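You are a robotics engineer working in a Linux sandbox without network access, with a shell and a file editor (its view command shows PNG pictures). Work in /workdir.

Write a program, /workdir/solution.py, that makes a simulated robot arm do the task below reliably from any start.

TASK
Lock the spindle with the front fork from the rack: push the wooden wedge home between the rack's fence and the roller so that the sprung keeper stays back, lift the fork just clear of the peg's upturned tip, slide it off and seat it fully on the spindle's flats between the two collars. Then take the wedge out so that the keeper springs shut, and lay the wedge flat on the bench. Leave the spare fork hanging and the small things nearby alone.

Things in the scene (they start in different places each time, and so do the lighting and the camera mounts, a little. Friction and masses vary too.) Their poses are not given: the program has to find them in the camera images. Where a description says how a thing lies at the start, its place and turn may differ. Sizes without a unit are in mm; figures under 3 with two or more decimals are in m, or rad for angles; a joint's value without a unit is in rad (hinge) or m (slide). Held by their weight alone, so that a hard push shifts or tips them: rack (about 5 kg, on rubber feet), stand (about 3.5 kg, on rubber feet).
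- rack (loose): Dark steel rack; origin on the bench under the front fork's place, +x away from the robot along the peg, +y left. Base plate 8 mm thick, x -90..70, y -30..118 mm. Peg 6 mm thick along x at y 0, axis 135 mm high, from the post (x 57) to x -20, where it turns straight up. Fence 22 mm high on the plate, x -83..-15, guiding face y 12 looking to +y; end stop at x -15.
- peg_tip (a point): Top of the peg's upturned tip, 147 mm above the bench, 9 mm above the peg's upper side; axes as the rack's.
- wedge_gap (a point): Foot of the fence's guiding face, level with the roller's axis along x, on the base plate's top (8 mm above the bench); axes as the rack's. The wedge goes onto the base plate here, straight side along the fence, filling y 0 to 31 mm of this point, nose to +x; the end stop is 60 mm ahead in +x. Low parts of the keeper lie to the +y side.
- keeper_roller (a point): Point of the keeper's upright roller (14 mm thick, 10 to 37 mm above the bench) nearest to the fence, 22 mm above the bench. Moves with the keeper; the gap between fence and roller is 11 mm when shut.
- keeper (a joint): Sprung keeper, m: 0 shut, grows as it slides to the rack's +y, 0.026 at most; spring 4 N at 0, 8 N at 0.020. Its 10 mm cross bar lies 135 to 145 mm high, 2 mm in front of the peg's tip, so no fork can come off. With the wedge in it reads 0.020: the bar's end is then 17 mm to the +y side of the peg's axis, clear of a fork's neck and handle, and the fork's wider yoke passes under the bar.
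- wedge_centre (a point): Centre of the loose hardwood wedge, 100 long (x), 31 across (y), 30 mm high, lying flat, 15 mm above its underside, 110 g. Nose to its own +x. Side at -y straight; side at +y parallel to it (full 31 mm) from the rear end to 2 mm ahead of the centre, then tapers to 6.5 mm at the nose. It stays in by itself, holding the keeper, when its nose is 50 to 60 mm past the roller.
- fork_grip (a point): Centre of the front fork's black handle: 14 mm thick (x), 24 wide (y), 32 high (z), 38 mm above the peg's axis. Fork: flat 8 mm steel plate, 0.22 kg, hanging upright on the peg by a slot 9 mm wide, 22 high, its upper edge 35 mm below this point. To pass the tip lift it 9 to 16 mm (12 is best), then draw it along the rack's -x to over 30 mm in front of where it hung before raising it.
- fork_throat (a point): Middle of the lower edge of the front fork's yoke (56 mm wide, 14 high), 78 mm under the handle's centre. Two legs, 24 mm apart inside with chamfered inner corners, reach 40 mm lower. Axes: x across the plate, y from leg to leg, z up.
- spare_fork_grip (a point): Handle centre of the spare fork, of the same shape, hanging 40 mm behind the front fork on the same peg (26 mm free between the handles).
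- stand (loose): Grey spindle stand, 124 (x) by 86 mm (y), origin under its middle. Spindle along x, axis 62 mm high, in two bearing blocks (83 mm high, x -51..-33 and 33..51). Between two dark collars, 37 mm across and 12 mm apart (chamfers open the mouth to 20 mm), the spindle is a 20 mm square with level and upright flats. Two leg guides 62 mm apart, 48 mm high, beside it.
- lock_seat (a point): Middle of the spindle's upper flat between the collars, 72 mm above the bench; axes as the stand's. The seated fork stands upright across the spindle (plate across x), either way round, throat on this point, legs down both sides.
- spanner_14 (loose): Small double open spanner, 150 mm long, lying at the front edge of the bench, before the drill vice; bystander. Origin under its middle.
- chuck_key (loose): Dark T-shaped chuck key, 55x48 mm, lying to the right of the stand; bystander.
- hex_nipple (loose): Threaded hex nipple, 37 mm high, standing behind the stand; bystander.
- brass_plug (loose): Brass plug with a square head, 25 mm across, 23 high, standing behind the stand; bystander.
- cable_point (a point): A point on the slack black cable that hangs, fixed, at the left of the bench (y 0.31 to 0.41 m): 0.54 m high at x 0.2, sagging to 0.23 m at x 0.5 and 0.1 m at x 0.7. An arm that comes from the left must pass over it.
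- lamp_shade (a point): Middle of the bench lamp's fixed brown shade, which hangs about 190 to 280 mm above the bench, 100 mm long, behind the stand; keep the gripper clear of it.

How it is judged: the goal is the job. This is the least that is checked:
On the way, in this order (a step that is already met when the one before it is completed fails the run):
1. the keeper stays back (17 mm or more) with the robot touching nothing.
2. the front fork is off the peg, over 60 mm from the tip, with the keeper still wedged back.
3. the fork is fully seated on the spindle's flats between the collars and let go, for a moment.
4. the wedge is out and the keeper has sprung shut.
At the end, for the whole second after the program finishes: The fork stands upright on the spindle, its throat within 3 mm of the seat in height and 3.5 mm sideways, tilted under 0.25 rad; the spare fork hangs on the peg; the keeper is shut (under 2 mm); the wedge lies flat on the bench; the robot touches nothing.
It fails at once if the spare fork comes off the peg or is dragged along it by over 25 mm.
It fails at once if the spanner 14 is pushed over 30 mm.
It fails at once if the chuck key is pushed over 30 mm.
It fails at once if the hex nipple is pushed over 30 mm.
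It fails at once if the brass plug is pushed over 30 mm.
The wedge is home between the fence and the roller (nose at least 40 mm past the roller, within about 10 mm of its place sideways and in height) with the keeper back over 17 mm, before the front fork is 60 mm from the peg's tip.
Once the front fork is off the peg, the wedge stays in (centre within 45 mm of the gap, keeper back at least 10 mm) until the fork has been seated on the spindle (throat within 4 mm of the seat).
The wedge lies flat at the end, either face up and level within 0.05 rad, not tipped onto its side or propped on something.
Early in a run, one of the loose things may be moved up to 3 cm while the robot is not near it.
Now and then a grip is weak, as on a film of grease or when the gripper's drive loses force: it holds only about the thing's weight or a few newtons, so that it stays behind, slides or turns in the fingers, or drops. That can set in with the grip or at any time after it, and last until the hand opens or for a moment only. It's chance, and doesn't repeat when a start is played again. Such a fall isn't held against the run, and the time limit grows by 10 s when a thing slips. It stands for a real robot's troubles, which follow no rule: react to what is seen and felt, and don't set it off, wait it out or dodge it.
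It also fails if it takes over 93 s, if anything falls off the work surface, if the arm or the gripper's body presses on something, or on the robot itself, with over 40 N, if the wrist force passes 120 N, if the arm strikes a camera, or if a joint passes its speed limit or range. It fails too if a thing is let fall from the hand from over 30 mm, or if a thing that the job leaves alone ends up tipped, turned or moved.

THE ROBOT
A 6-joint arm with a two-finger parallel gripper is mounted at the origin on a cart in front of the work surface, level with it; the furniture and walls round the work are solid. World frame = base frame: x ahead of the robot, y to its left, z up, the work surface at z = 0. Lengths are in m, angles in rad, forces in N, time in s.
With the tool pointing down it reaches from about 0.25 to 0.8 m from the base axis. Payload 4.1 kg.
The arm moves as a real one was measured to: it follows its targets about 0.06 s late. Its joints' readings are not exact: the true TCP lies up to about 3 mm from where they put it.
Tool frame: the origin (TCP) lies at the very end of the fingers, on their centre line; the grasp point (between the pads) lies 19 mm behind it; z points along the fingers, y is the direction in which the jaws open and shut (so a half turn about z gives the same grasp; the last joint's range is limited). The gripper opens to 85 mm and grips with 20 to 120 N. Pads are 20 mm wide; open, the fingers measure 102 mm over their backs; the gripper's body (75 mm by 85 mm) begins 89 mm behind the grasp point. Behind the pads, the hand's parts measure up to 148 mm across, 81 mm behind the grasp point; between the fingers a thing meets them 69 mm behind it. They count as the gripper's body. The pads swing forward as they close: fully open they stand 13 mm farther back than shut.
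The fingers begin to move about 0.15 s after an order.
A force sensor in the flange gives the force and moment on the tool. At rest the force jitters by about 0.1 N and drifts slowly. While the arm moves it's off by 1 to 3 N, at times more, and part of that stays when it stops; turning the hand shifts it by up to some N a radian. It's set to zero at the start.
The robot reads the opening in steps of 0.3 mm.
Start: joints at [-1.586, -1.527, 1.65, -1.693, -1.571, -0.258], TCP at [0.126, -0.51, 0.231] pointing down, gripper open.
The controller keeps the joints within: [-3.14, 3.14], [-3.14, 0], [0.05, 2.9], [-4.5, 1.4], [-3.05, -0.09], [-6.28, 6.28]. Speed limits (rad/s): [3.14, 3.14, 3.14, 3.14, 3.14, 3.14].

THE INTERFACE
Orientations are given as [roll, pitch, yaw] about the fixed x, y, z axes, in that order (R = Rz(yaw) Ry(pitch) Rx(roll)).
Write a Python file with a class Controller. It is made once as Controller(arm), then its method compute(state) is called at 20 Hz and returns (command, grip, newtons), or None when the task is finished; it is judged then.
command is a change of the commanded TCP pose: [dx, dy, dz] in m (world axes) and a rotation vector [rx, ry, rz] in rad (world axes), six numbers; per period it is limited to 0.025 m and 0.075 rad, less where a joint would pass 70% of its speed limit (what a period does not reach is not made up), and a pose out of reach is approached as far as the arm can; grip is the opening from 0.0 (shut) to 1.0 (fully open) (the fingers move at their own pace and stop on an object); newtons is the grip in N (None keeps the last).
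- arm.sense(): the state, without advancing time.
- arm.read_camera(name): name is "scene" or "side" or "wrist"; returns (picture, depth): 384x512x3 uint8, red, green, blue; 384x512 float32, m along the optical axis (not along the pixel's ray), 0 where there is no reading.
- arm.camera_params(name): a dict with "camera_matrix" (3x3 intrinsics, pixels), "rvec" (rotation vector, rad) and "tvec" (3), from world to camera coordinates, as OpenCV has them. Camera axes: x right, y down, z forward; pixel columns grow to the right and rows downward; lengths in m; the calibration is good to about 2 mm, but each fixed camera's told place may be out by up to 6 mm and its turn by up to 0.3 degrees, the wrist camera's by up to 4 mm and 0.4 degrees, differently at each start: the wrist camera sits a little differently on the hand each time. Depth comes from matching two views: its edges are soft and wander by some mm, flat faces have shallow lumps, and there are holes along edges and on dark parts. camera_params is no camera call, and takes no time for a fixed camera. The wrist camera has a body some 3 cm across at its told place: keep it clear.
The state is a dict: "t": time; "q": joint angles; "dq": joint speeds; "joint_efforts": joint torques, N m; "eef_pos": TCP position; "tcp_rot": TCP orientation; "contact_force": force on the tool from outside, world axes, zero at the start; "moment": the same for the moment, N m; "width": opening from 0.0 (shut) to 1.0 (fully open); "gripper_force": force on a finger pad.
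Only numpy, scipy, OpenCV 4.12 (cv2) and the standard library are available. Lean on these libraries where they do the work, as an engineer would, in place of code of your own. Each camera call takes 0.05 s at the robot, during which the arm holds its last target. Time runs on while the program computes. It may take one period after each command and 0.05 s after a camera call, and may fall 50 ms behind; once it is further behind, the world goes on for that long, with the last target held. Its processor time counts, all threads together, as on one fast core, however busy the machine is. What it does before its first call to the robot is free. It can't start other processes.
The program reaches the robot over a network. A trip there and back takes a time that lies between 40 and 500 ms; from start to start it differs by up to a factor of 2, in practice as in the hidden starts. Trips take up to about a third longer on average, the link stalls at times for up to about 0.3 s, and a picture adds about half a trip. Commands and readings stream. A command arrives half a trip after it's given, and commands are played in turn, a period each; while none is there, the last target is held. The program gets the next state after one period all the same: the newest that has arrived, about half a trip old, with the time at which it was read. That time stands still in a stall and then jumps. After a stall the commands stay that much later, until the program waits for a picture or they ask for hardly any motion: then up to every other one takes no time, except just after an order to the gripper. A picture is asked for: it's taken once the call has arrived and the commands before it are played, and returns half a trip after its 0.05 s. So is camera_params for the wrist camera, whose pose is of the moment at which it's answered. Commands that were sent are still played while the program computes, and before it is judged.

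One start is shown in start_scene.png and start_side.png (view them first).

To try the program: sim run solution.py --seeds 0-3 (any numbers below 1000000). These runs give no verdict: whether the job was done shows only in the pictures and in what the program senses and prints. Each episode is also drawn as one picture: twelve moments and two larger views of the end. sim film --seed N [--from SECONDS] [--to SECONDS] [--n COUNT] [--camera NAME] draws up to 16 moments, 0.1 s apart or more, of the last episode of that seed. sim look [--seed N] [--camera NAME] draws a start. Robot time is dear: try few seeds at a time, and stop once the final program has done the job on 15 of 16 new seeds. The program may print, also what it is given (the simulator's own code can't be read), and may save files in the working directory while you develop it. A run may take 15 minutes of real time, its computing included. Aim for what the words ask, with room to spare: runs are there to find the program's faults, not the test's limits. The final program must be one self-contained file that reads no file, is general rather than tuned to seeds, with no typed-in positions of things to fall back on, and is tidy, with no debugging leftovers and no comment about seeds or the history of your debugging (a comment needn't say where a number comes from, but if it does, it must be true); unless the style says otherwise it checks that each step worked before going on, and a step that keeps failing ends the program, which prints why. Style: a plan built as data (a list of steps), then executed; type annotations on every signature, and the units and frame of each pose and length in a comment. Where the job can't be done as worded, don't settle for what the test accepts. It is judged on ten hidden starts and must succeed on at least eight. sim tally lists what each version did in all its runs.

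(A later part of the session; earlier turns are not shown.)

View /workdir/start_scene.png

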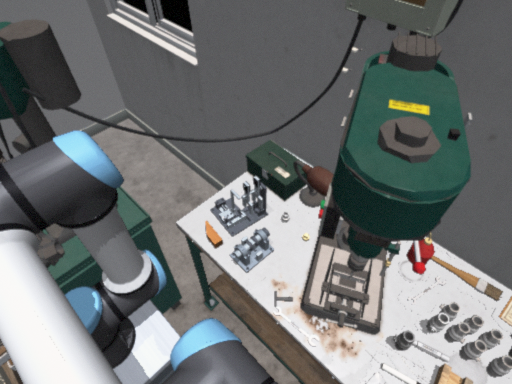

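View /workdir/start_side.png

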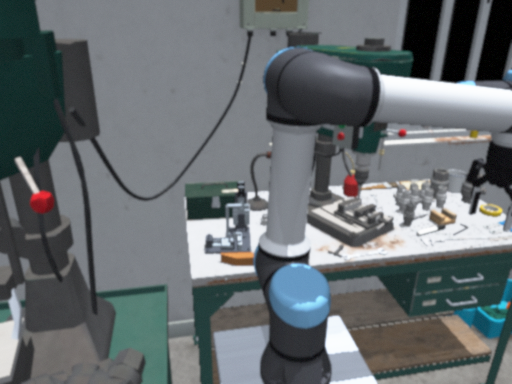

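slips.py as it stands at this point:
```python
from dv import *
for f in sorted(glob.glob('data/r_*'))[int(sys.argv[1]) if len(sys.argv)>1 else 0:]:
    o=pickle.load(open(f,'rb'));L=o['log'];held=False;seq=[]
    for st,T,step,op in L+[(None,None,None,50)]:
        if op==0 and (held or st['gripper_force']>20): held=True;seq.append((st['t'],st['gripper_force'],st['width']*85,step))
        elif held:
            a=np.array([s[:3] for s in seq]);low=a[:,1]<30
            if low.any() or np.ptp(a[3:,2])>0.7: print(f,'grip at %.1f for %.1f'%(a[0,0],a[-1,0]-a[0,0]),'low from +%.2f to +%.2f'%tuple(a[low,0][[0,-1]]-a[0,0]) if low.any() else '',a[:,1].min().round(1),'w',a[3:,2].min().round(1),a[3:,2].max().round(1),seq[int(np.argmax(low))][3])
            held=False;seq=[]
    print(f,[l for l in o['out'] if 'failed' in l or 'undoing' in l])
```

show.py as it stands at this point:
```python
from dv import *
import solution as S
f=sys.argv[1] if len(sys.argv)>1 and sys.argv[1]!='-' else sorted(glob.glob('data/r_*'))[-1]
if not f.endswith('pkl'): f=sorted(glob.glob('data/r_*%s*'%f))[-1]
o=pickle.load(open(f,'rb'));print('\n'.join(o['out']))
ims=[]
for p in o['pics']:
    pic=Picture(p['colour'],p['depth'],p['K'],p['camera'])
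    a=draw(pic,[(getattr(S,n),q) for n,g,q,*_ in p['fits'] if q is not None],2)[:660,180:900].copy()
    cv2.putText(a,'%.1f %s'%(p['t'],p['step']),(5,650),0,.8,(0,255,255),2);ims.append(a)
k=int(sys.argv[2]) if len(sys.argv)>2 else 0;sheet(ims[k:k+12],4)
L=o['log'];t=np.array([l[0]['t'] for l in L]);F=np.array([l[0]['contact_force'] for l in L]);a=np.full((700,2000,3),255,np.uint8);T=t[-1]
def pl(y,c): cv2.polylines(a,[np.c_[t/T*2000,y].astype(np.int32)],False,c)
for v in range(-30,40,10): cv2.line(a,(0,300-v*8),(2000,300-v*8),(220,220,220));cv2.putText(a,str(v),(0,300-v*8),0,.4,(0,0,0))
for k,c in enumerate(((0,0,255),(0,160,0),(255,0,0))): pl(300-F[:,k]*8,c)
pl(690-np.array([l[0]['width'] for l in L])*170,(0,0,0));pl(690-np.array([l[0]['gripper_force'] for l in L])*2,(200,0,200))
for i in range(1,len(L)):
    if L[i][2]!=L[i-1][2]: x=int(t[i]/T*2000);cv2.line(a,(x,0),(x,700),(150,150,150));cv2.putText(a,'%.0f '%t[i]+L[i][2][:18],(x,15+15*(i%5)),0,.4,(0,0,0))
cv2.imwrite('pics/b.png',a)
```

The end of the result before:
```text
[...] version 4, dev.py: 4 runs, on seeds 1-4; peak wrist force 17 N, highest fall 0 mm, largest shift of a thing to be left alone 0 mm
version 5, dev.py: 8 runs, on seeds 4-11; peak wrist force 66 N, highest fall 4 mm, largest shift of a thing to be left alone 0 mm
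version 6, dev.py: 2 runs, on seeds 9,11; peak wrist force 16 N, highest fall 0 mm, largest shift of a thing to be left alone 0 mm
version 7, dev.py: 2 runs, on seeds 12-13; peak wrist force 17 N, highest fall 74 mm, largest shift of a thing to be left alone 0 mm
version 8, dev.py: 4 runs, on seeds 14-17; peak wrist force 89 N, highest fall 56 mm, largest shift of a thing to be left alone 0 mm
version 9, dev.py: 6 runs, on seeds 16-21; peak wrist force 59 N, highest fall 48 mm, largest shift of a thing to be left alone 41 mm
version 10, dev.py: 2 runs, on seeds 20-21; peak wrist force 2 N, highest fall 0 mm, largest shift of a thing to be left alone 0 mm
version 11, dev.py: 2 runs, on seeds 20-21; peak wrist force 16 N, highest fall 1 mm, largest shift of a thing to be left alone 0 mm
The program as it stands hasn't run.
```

```bash
cd /workdir && python3 slips.py 4; ls -t data | head -4; ls -t pics | head; sim --help | head -40
```

```bash
cd /workdir && sim film --seed 20 --from 24 --to 52 --n 12
```

```text
data/r_222207_1640.pkl grip at 32.3 for 3.9 low from +0.00 to +0.00 24.5 w 28.7 28.7 grasp the wedge again
data/r_222207_1640.pkl ["16.2 s: 'grasp the fork' failed: the fork cannot be made out"]
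data/r_222401_1796.pkl ["2.6 s: 'survey' failed: the rack cannot be found"]
data/r_222401_1798.pkl []
data/r_222416_1795.pkl grip at 7.5 for 4.3 low from +1.50 to +3.54 26.6 w 27.9 29.2 bring the wedge to the gap
data/r_222416_1795.pkl ["10.1 s: 'bring the wedge to the gap' failed: the wedge has slipped in the fingers"]
data/r_222419_1794.pkl grip at 7.7 for 4.6 low from +0.21 to +3.71 1.8 w 27.2 30.7 bring the wedge to the gap
data/r_222419_1794.pkl grip at 40.1 for 4.1 low from +2.24 to +2.24 22.3 w 28.2 29.7 draw the wedge out
data/r_222419_1794.pkl ["10.1 s: 'bring the wedge to the gap' failed: the wedge has slipped in the fingers", "12.4 s: while undoing 'bring the wedge to the gap': the way is blocked (68 N)"]
data/r_222450_1840.pkl []
data/r_222465_1858.pkl []
data/r_222909_2130.pkl []
data/r_222911_2129.pkl grip at 8.1 for 6.6 low from +0.00 to +0.00 25.7 w 28.7 28.7 grasp the wedge
data/r_222911_2129.pkl grip at 34.1 for 5.1 low from +0.00 to +0.00 24.4 w 28.4 28.4 grasp the wedge again
data/r_222911_2129.pkl []
data/r_222965_2168.pkl grip at 19.1 for 4.2 low from +3.81 to +4.21 0.0 w 18.0 29.9 bring the fork to the stand
data/r_222965_2168.pkl ["23.4 s: 'bring the fork to the stand' failed: it has slipped out of the fingers", "26.7 s: 'turn the fallen fork' failed: the hand cannot get at the fork's handle", "28.1 s: 'turn the fallen fork' failed: the hand cannot get at the fork's handle", "29.6 s: 'find the fork' failed: the fork cannot be found", "30.9 s: 'find the fork' failed: the fork cannot be found", "32.4 s: 'find the fork' failed: the fork cannot be found", "32.4 s: giving up: 'find the fork' has failed 3 times"]
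data/r_223030_2169.pkl grip at 19.6 for 1.9 low from +0.25 to +1.88 5.4 w 21.8 23.6 lift the fork
data/r_223030_2169.pkl grip at 26.0 for 4.2 low from +3.84 to +4.18 0.0 w 21.8 29.9 bring the fork to the stand
data/r_223030_2169.pkl ["20.7 s: 'lift the fork' failed: it has slipped 12 mm in the fingers", "30.2 s: 'bring the fork to the stand' failed: it has slipped out of the fingers"]
data/r_223184_2297.pkl grip at 7.5 for 2.1 low from +0.27 to +2.11 6.4 w 28.7 30.5 bring the wedge to the gap
data/r_223184_2297.pkl grip at 23.9 for 3.4 low from +2.86 to +3.36 0.0 w 19.0 29.9 slide the fork off
data/r_223184_2297.pkl ["9.8 s: 'bring the wedge to the gap' failed: it has slipped 11 mm in the fingers", "27.3 s: 'slide the fork off' failed: it has slipped out of the fingers", "30.3 s: 'turn the fallen fork' failed: the hand cannot get at the fork", "34.3 s: 'turn the fallen fork' failed: the hand cannot get at the fork", "36.7 s: 'turn the fallen fork' failed: the hand cannot get at the fork", "36.7 s: giving up: 'turn the fallen fork' has failed 3 times"]
data/r_223221_2298.pkl grip at 7.8 for 2.7 low from +0.00 to +2.67 8.3 w 28.7 30.2 grasp the wedge
data/r_223221_2298.pkl grip at 24.7 for 3.4 low from +2.78 to +3.43 0.0 w 16.8 29.9 slide the fork off
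data/r_223221_2298.pkl grip at 35.7 for 5.5 low from +0.24 to +0.34 7.5 w 20.1 23.4 turn the fallen fork
data/r_223221_2298.pkl ["10.8 s: 'bring the wedge to the gap' failed: it has slipped 11 mm in the fingers", "28.2 s: 'bring the fork to the stand' failed: it has slipped out of the fingers"]
data/r_223270_2347.pkl grip at 18.4 for 5.2 low from +4.18 to +5.20 0.0 w 0.0 29.9 bring the fork to the stand
data/r_223270_2347.pkl ["23.0 s: 'bring the fork to the stand' failed: the thing in the fingers cannot be made out", "23.2 s: 'undo bring the fork to the stand' failed: it has slipped out of the fingers", "23.9 s: 'bring the fork to the stand' failed: the thing in the fingers cannot be made out", "26.8 s: 'find the fork' failed: the fork cannot be found", "29.8 s: 'find the fork' failed: the fork cannot be found", "32.7 s: 'find the fork' failed: the fork cannot be found", "32.7 s: giving up: 'find the fork' has failed 3 times"]
data/r_223285_2346.pkl grip at 24.6 for 13.5 low from +1.87 to +4.57 0.0 w 19.5 29.9 slide the fork off
data/r_223285_2346.pkl ["10.2 s: 'bring the wedge to the gap' failed: it has slipped 7 mm in the fingers", "29.4 s: 'bring the fork to the stand' failed: the thing in the fingers cannot be made out", "32.0 s: 'seat the fork' failed: the way is blocked (41 N)", "34.9 s: 'seat the fork' failed: the way is blocked (41 N)", "38.0 s: 'seat the fork' failed: the way is blocked (44 N)", "38.0 s: giving up: 'seat the fork' has failed 3 times"]
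data/r_223465_2535.pkl grip at 18.6 for 4.6 low from +4.23 to +4.56 0.0 w 22.3 29.9 bring the fork to the stand
data/r_223465_2535.pkl ["23.7 s: 'seat the fork' failed: it has slipped out of the fingers", "26.5 s: 'turn the fallen fork' failed: the hand cannot get at the fork", "28.5 s: 'turn the fallen fork' failed: the hand cannot get at the fork", "30.4 s: 'turn the fallen fork' failed: the hand cannot get at the fork", "30.4 s: giving up: 'turn the fallen fork' has failed 3 times"]
data/r_223479_2536.pkl grip at 18.2 for 5.3 low from +4.26 to +5.30 0.0 w 0.0 29.9 bring the fork to the stand
data/r_223479_2536.pkl grip at 29.9 for 5.2  31.7 w 21.8 23.6 pick up the fallen fork
data/r_223479_2536.pkl ["22.9 s: 'bring the fork to the stand' failed: the thing in the fingers cannot be made out", "23.1 s: 'undo bring the fork to the stand' failed: it has slipped out of the fingers", "23.8 s: 'bring the fork to the stand' failed: the thing in the fingers cannot be made out"]
data/r_223543_2571.pkl grip at 7.9 for 5.1 low from +4.25 to +4.80 0.3 w 28.4 34.0 push the wedge home
data/r_223543_2571.pkl grip at 16.9 for 6.7 low from +0.00 to +0.00 29.3 w 28.7 28.7 grasp the wedge
data/r_223543_2571.pkl ["13.1 s: 'push the wedge home' failed: the way is blocked (33 N)"]
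data/r_223582_2572.pkl grip at 8.0 for 5.5 low from +4.57 to +5.12 0.1 w 28.4 34.0 push the wedge home
data/r_223582_2572.pkl grip at 17.5 for 1.0 low from +0.28 to +1.04 15.9 w 28.7 29.7 bring the wedge to the gap
data/r_223582_2572.pkl grip at 47.4 for 4.4 low from +0.00 to +0.00 28.8 w 28.4 28.4 grasp the wedge again
data/r_223582_2572.pkl ["13.5 s: 'push the wedge home' failed: the way is blocked (45 N)", "18.6 s: 'bring the wedge to the gap' failed: it has slipped out of the fingers"]
data/r_223760_2745.pkl []
data/r_223760_2746.pkl []
data/r_223918_2826.pkl grip at 37.2 for 4.1 low from +0.00 to +0.00 28.5 w 28.4 28.4 grasp the wedge again
data/r_223918_2826.pkl []
data/r_223934_2825.pkl grip at 7.3 for 0.5 low from +0.27 to +0.52 4.2 w 28.7 30.5 bring the wedge to the gap
data/r_223934_2825.pkl grip at 11.4 for 0.5 low from +0.53 to +0.53 12.0 w 28.7 30.2 bring the wedge to the gap
data/r_223934_2825.pkl grip at 45.8 for 4.1 low from +0.00 to +0.00 28.5 w 28.4 28.4 grasp the wedge again
data/r_223934_2825.pkl ["7.8 s: 'bring the wedge to the gap' failed: the grip has gone weak", "12.0 s: 'bring the wedge to the gap' failed: the grip has gone weak"]
r_223934_2825.pkl
r_223918_2826.pkl
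drill.npy
r_223760_2745.pkl
film_36_21.png
film_36_20.png
b.png
a.png
film_34_21.png
film_34_20.png
part_3_21.png
part_2_20.png
film_32_21.png
film_31_20.png
usage: sim [-h] {run,look,film,tally} ...

positional arguments:
  {run,look,film,tally}

options:
  -h, --help            show this help message and exit
```

```text
picture: /workdir/pics/part_4_20.png
```

View /workdir/pics/part_4_20.png

```bash
cd /workdir && python3 show.py 2825 | head -70; python3 - <<'E'
import pickle,glob
d=pickle.load(open(glob.glob('data/*_2825.pkl')[0],'rb'))
for s,t,st,o in d['log']:
    if 6.5<s['t']<8.3 or 10.8<s['t']<12.5: print('%.2f'%s['t'],st,'%.1f'%(s['width']*85),'%.1f'%s['gripper_force'],o)
E
```

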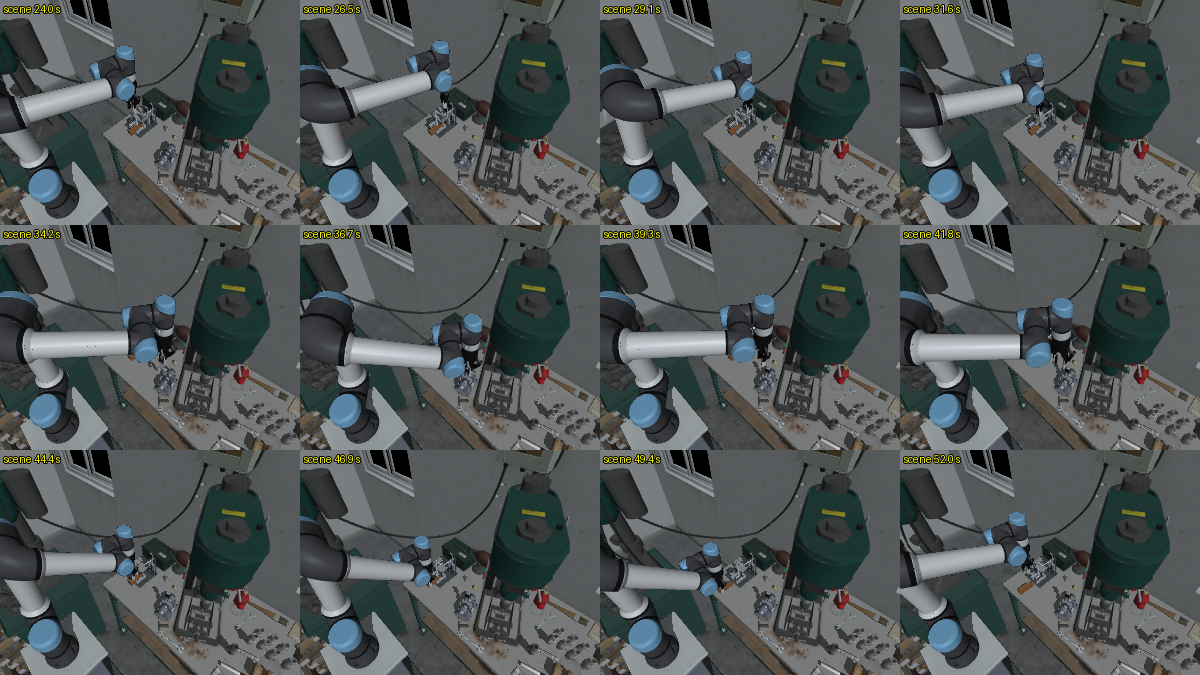

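```text
0.1 go to the overlook
2.0 survey
  look t=2.5 dev [ 0.   -0.01 -0.  ] F [-3.59 -3.86  0.39] w 85.0 scale 1.0000 z 0.0
     RACK [ 5.77  1.76  0.01  0.    0.   -1.39] d 0.36 n 115 e 0.80
     RACK None
     RACK None
     STAND [-5.92 -4.16  0.08  0.    0.   -3.78] d 0.41 n 103 e 0.90
     STAND [ 8.41 -3.55  0.02  0.    0.   24.81] d 0.41 n 103 e 0.90
     STAND None
     WEDGE [ 0.45 -0.83 -0.25  0.    0.   -8.38] d 0.70 n 89 e 1.00
     WEDGE [-4.51  3.48 -0.18  0.    0.   -8.03] d 0.64 n 47 e 0.53
     WEDGE [ 17.92 -11.3   -0.14   0.     0.    -8.  ] d 0.64 n 48 e 0.54
2.5 grasp the wedge
  look t=5.0 dev [-0.   -0.    0.01] F [-1.3  -6.51  0.75] w 41.1 scale 0.9974 z 0.0
     RACK [ 0.06  0.32 -0.46  0.    0.    0.09] d 0.38 n 97 e 0.82
     STAND [-20.36  -6.29  -0.45   0.     0.     0.11] d 0.42 n 65 e 0.68
     WEDGE [ 0.28 -0.5  -0.46  0.    0.    6.49] d 0.84 n 88 e 0.99
     WEDGE [ 3.54  2.11 -0.34  0.    0.   -7.88] d 0.66 n 45 e 0.51
     WEDGE None
     WEDGE [-0.3   0.21 -1.03 -0.12 -0.59 -0.14] d 0.85 n 88 e 0.99
     WEDGE [ 0.04 -0.02  0.08 -0.14 -0.6  -0.01] d 0.85 n 88 e 0.99
7.4 bring the wedge to the gap
7.8 s: 'bring the wedge to the gap' failed: the grip has gone weak
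8.2 grasp the wedge
  look t=9.2 dev [-0.    0.01 -0.03] F [-1.84 -7.12 -0.18] w 41.1 scale 0.9996 z -1.1
     RACK [-0.07 -0.08 -0.85  0.    0.   -0.03] d 0.39 n 98 e 0.85
     STAND [-20.45  -6.74  -1.4    0.     0.    -0.07] d 0.45 n 73 e 0.80
     WEDGE [-0.01 -0.13 -0.7   0.    0.    5.82] d 0.85 n 89 e 1.00
     WEDGE None
     WEDGE [ -0.11  -0.08  -0.67   0.     0.   -24.11] d 0.84 n 89 e 1.00
     WEDGE [ -0.21   0.02 -12.64  -0.36  -0.55   0.13] d 0.84 n 89 e 1.00
     WEDGE [ 0.05 -0.    0.1  -0.05 -0.62  0.01] d 0.84 n 89 e 1.00
11.5 bring the wedge to the gap
12.0 s: 'bring the wedge to the gap' failed: the grip has gone weak
12.4 grasp the wedge
  look t=13.4 dev [-0.    0.01 -0.01] F [-2.28 -6.2  -0.03] w 41.1 scale 0.9999 z -1.3
     RACK [ 0.02 -0.13  0.02  0.    0.   -0.08] d 0.37 n 99 e 0.86
     STAND [ 0.08 -0.02  0.02  0.    0.    0.46] d 0.45 n 75 e 0.83
     WEDGE [-1.51 -0.88 -0.66  0.    0.    6.61] d 0.80 n 88 e 0.99
     WEDGE None
     WEDGE [25.06  1.15 -0.63  0.    0.   -8.37] d 0.79 n 88 e 0.99
     WEDGE [ -1.48  -0.94 -12.19  -0.01  -0.52   1.48] d 0.79 n 87 e 0.99
     WEDGE [ 0.03  0.    0.06 -0.02 -0.43 -0.01] d 0.78 n 88 e 0.99
15.8 bring the wedge to the gap
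  look t=17.8 dev [-0.1  -0.02  0.08] F [-3.41 -4.02 -0.73] w 28.7 scale 1.0000 z -1.3
     RACK [0.13 0.64 0.01 0.   0.   0.01] d 0.17 n 58 e 0.88
     STAND None
     WEDGE [ 0.13 -0.3  -0.28  0.    0.2  -0.  ] d 0.87 n 77 e 0.95
17.8 push the wedge home
  look t=20.9 dev [-0.69  0.94  0.41] F [ -8.96 -11.51  -0.65] w 28.7 scale 1.0000 z -1.3
     RACK [-0.   -0.1  -0.77  0.    0.   -0.04] d 0.21 n 87 e 0.81
     STAND None
     WEDGE [-0.11 -0.2  -0.32 -0.    0.44  0.  ] d 0.85 n 78 e 0.95
21.7 check the keeper is back
  look t=23.1 dev [0. 0. 0.] F [-2.99 -3.19 -0.11] w 41.1 scale 1.0000 z -1.3
     RACK [ 0.22 -0.31  1.01  0.    0.   -0.02] d 0.27 n 129 e 0.88
     STAND [ 0.29  0.39 -0.02  0.    0.   -0.48] d 0.50 n 95 e 0.90
     keeper 19.3
23.1 find the fork
  look t=24.0 dev [-0.  0. -0.] F [-2.97 -3.53 -0.23] w 41.1 scale 1.0000 z -1.3
     RACK [ 0.02 -0.11 -0.1   0.    0.    0.08] d 0.29 n 136 e 0.91
     STAND [-0.1   0.14  0.15  0.    0.   -0.16] d 0.50 n 97 e 0.91
     FORK [-0.82 -0.09 -0.57 -0.05 -0.23  1.51] d 0.48 n 118 e 0.94
24.0 grasp the fork
28.6 lift the fork
  look t=29.6 dev [0.12 0.02 0.23] F [ 4.57 -3.98 -2.31] w 22.3 scale 1.0000 z -1.3
     FORK [-0.83  0.45 -0.96  0.    0.14 -0.  ] d 0.64 n 128 e 0.83
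29.6 slide the fork off
32.0 bring the fork to the stand
  look t=33.8 dev [0.08 0.07 0.2 ] F [ 5.4  -3.57 -1.66] w 22.3 scale 1.0000 z -1.3
6.52 grasp the wedge 41.1 0.0 41.0
6.58 grasp the wedge 41.1 0.0 41.0
6.62 grasp the wedge 41.1 0.0 41.0
6.68 grasp the wedge 41.1 0.0 41.0
6.72 grasp the wedge 41.1 0.0 0.0
6.92 grasp the wedge 41.1 0.0 0.0
6.97 grasp the wedge 41.1 0.0 0.0
7.02 grasp the wedge 41.1 0.0 0.0
7.07 grasp the wedge 41.1 0.0 0.0
7.12 grasp the wedge 41.1 0.0 0.0
7.15 grasp the wedge 40.4 0.0 0.0
7.21 grasp the wedge 32.7 0.0 0.0
7.26 grasp the wedge 28.7 39.8 0.0
7.32 grasp the wedge 28.7 39.5 0.0
7.38 bring the wedge to the gap 28.7 39.5 0.0
7.42 bring the wedge to the gap 28.7 40.2 0.0
7.47 bring the wedge to the gap 28.7 40.2 0.0
7.53 bring the wedge to the gap 30.5 8.1 0.0
7.58 bring the wedge to the gap 30.5 5.0 0.0
7.61 bring the wedge to the gap 30.5 4.9 0.0
7.67 bring the wedge to the gap 30.5 4.7 0.0
7.72 bring the wedge to the gap 30.5 4.5 0.0
7.78 bring the wedge to the gap 30.5 4.2 0.0
7.83 bring the wedge to the gap 30.5 4.0 41.0
7.86 bring the wedge to the gap 30.5 3.9 41.0
7.92 bring the wedge to the gap 30.5 3.8 41.0
7.97 bring the wedge to the gap 30.5 4.7 41.0
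8.02 bring the wedge to the gap 30.5 4.8 41.0
8.07 bring the wedge to the gap 30.5 4.9 41.0
8.11 bring the wedge to the gap 30.5 4.9 41.0
8.17 bring the wedge to the gap 37.6 0.0 41.0
8.21 grasp the wedge 40.9 0.0 41.0
8.28 grasp the wedge 41.1 0.0 41.0
10.83 grasp the wedge 41.1 0.0 41.0
10.88 grasp the wedge 41.1 0.0 0.0
11.08 grasp the wedge 41.1 0.0 0.0
11.12 grasp the wedge 41.1 0.0 0.0
11.18 grasp the wedge 41.1 0.0 0.0
11.23 grasp the wedge 41.1 0.0 0.0
11.28 grasp the wedge 41.1 0.0 0.0
11.32 grasp the wedge 37.6 0.0 0.0
11.38 grasp the wedge 29.2 30.4 0.0
11.43 grasp the wedge 28.7 39.4 0.0
11.47 grasp the wedge 28.7 39.4 0.0
11.53 bring the wedge to the gap 28.7 39.4 0.0
11.58 bring the wedge to the gap 28.7 39.4 0.0
11.62 bring the wedge to the gap 28.7 39.4 0.0
11.68 bring the wedge to the gap 28.7 39.4 0.0
11.71 bring the wedge to the gap 28.7 39.1 0.0
11.78 bring the wedge to the gap 28.7 39.6 0.0
11.82 bring the wedge to the gap 28.7 39.6 0.0
11.88 bring the wedge to the gap 28.7 38.7 0.0
11.92 bring the wedge to the gap 30.2 12.0 0.0
11.98 bring the wedge to the gap 30.5 7.7 41.0
12.03 bring the wedge to the gap 27.9 47.0 41.0
12.07 bring the wedge to the gap 27.9 47.0 41.0
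12.12 bring the wedge to the gap 27.9 47.0 41.0
12.18 bring the wedge to the gap 27.9 47.0 41.0
12.23 bring the wedge to the gap 27.9 47.0 41.0
12.26 bring the wedge to the gap 27.9 47.0 41.0
12.33 bring the wedge to the gap 36.3 0.0 41.0
12.37 grasp the wedge 40.4 0.0 41.0
12.40 grasp the wedge 40.9 0.0 41.0
12.47 grasp the wedge 41.1 0.0 41.0
```

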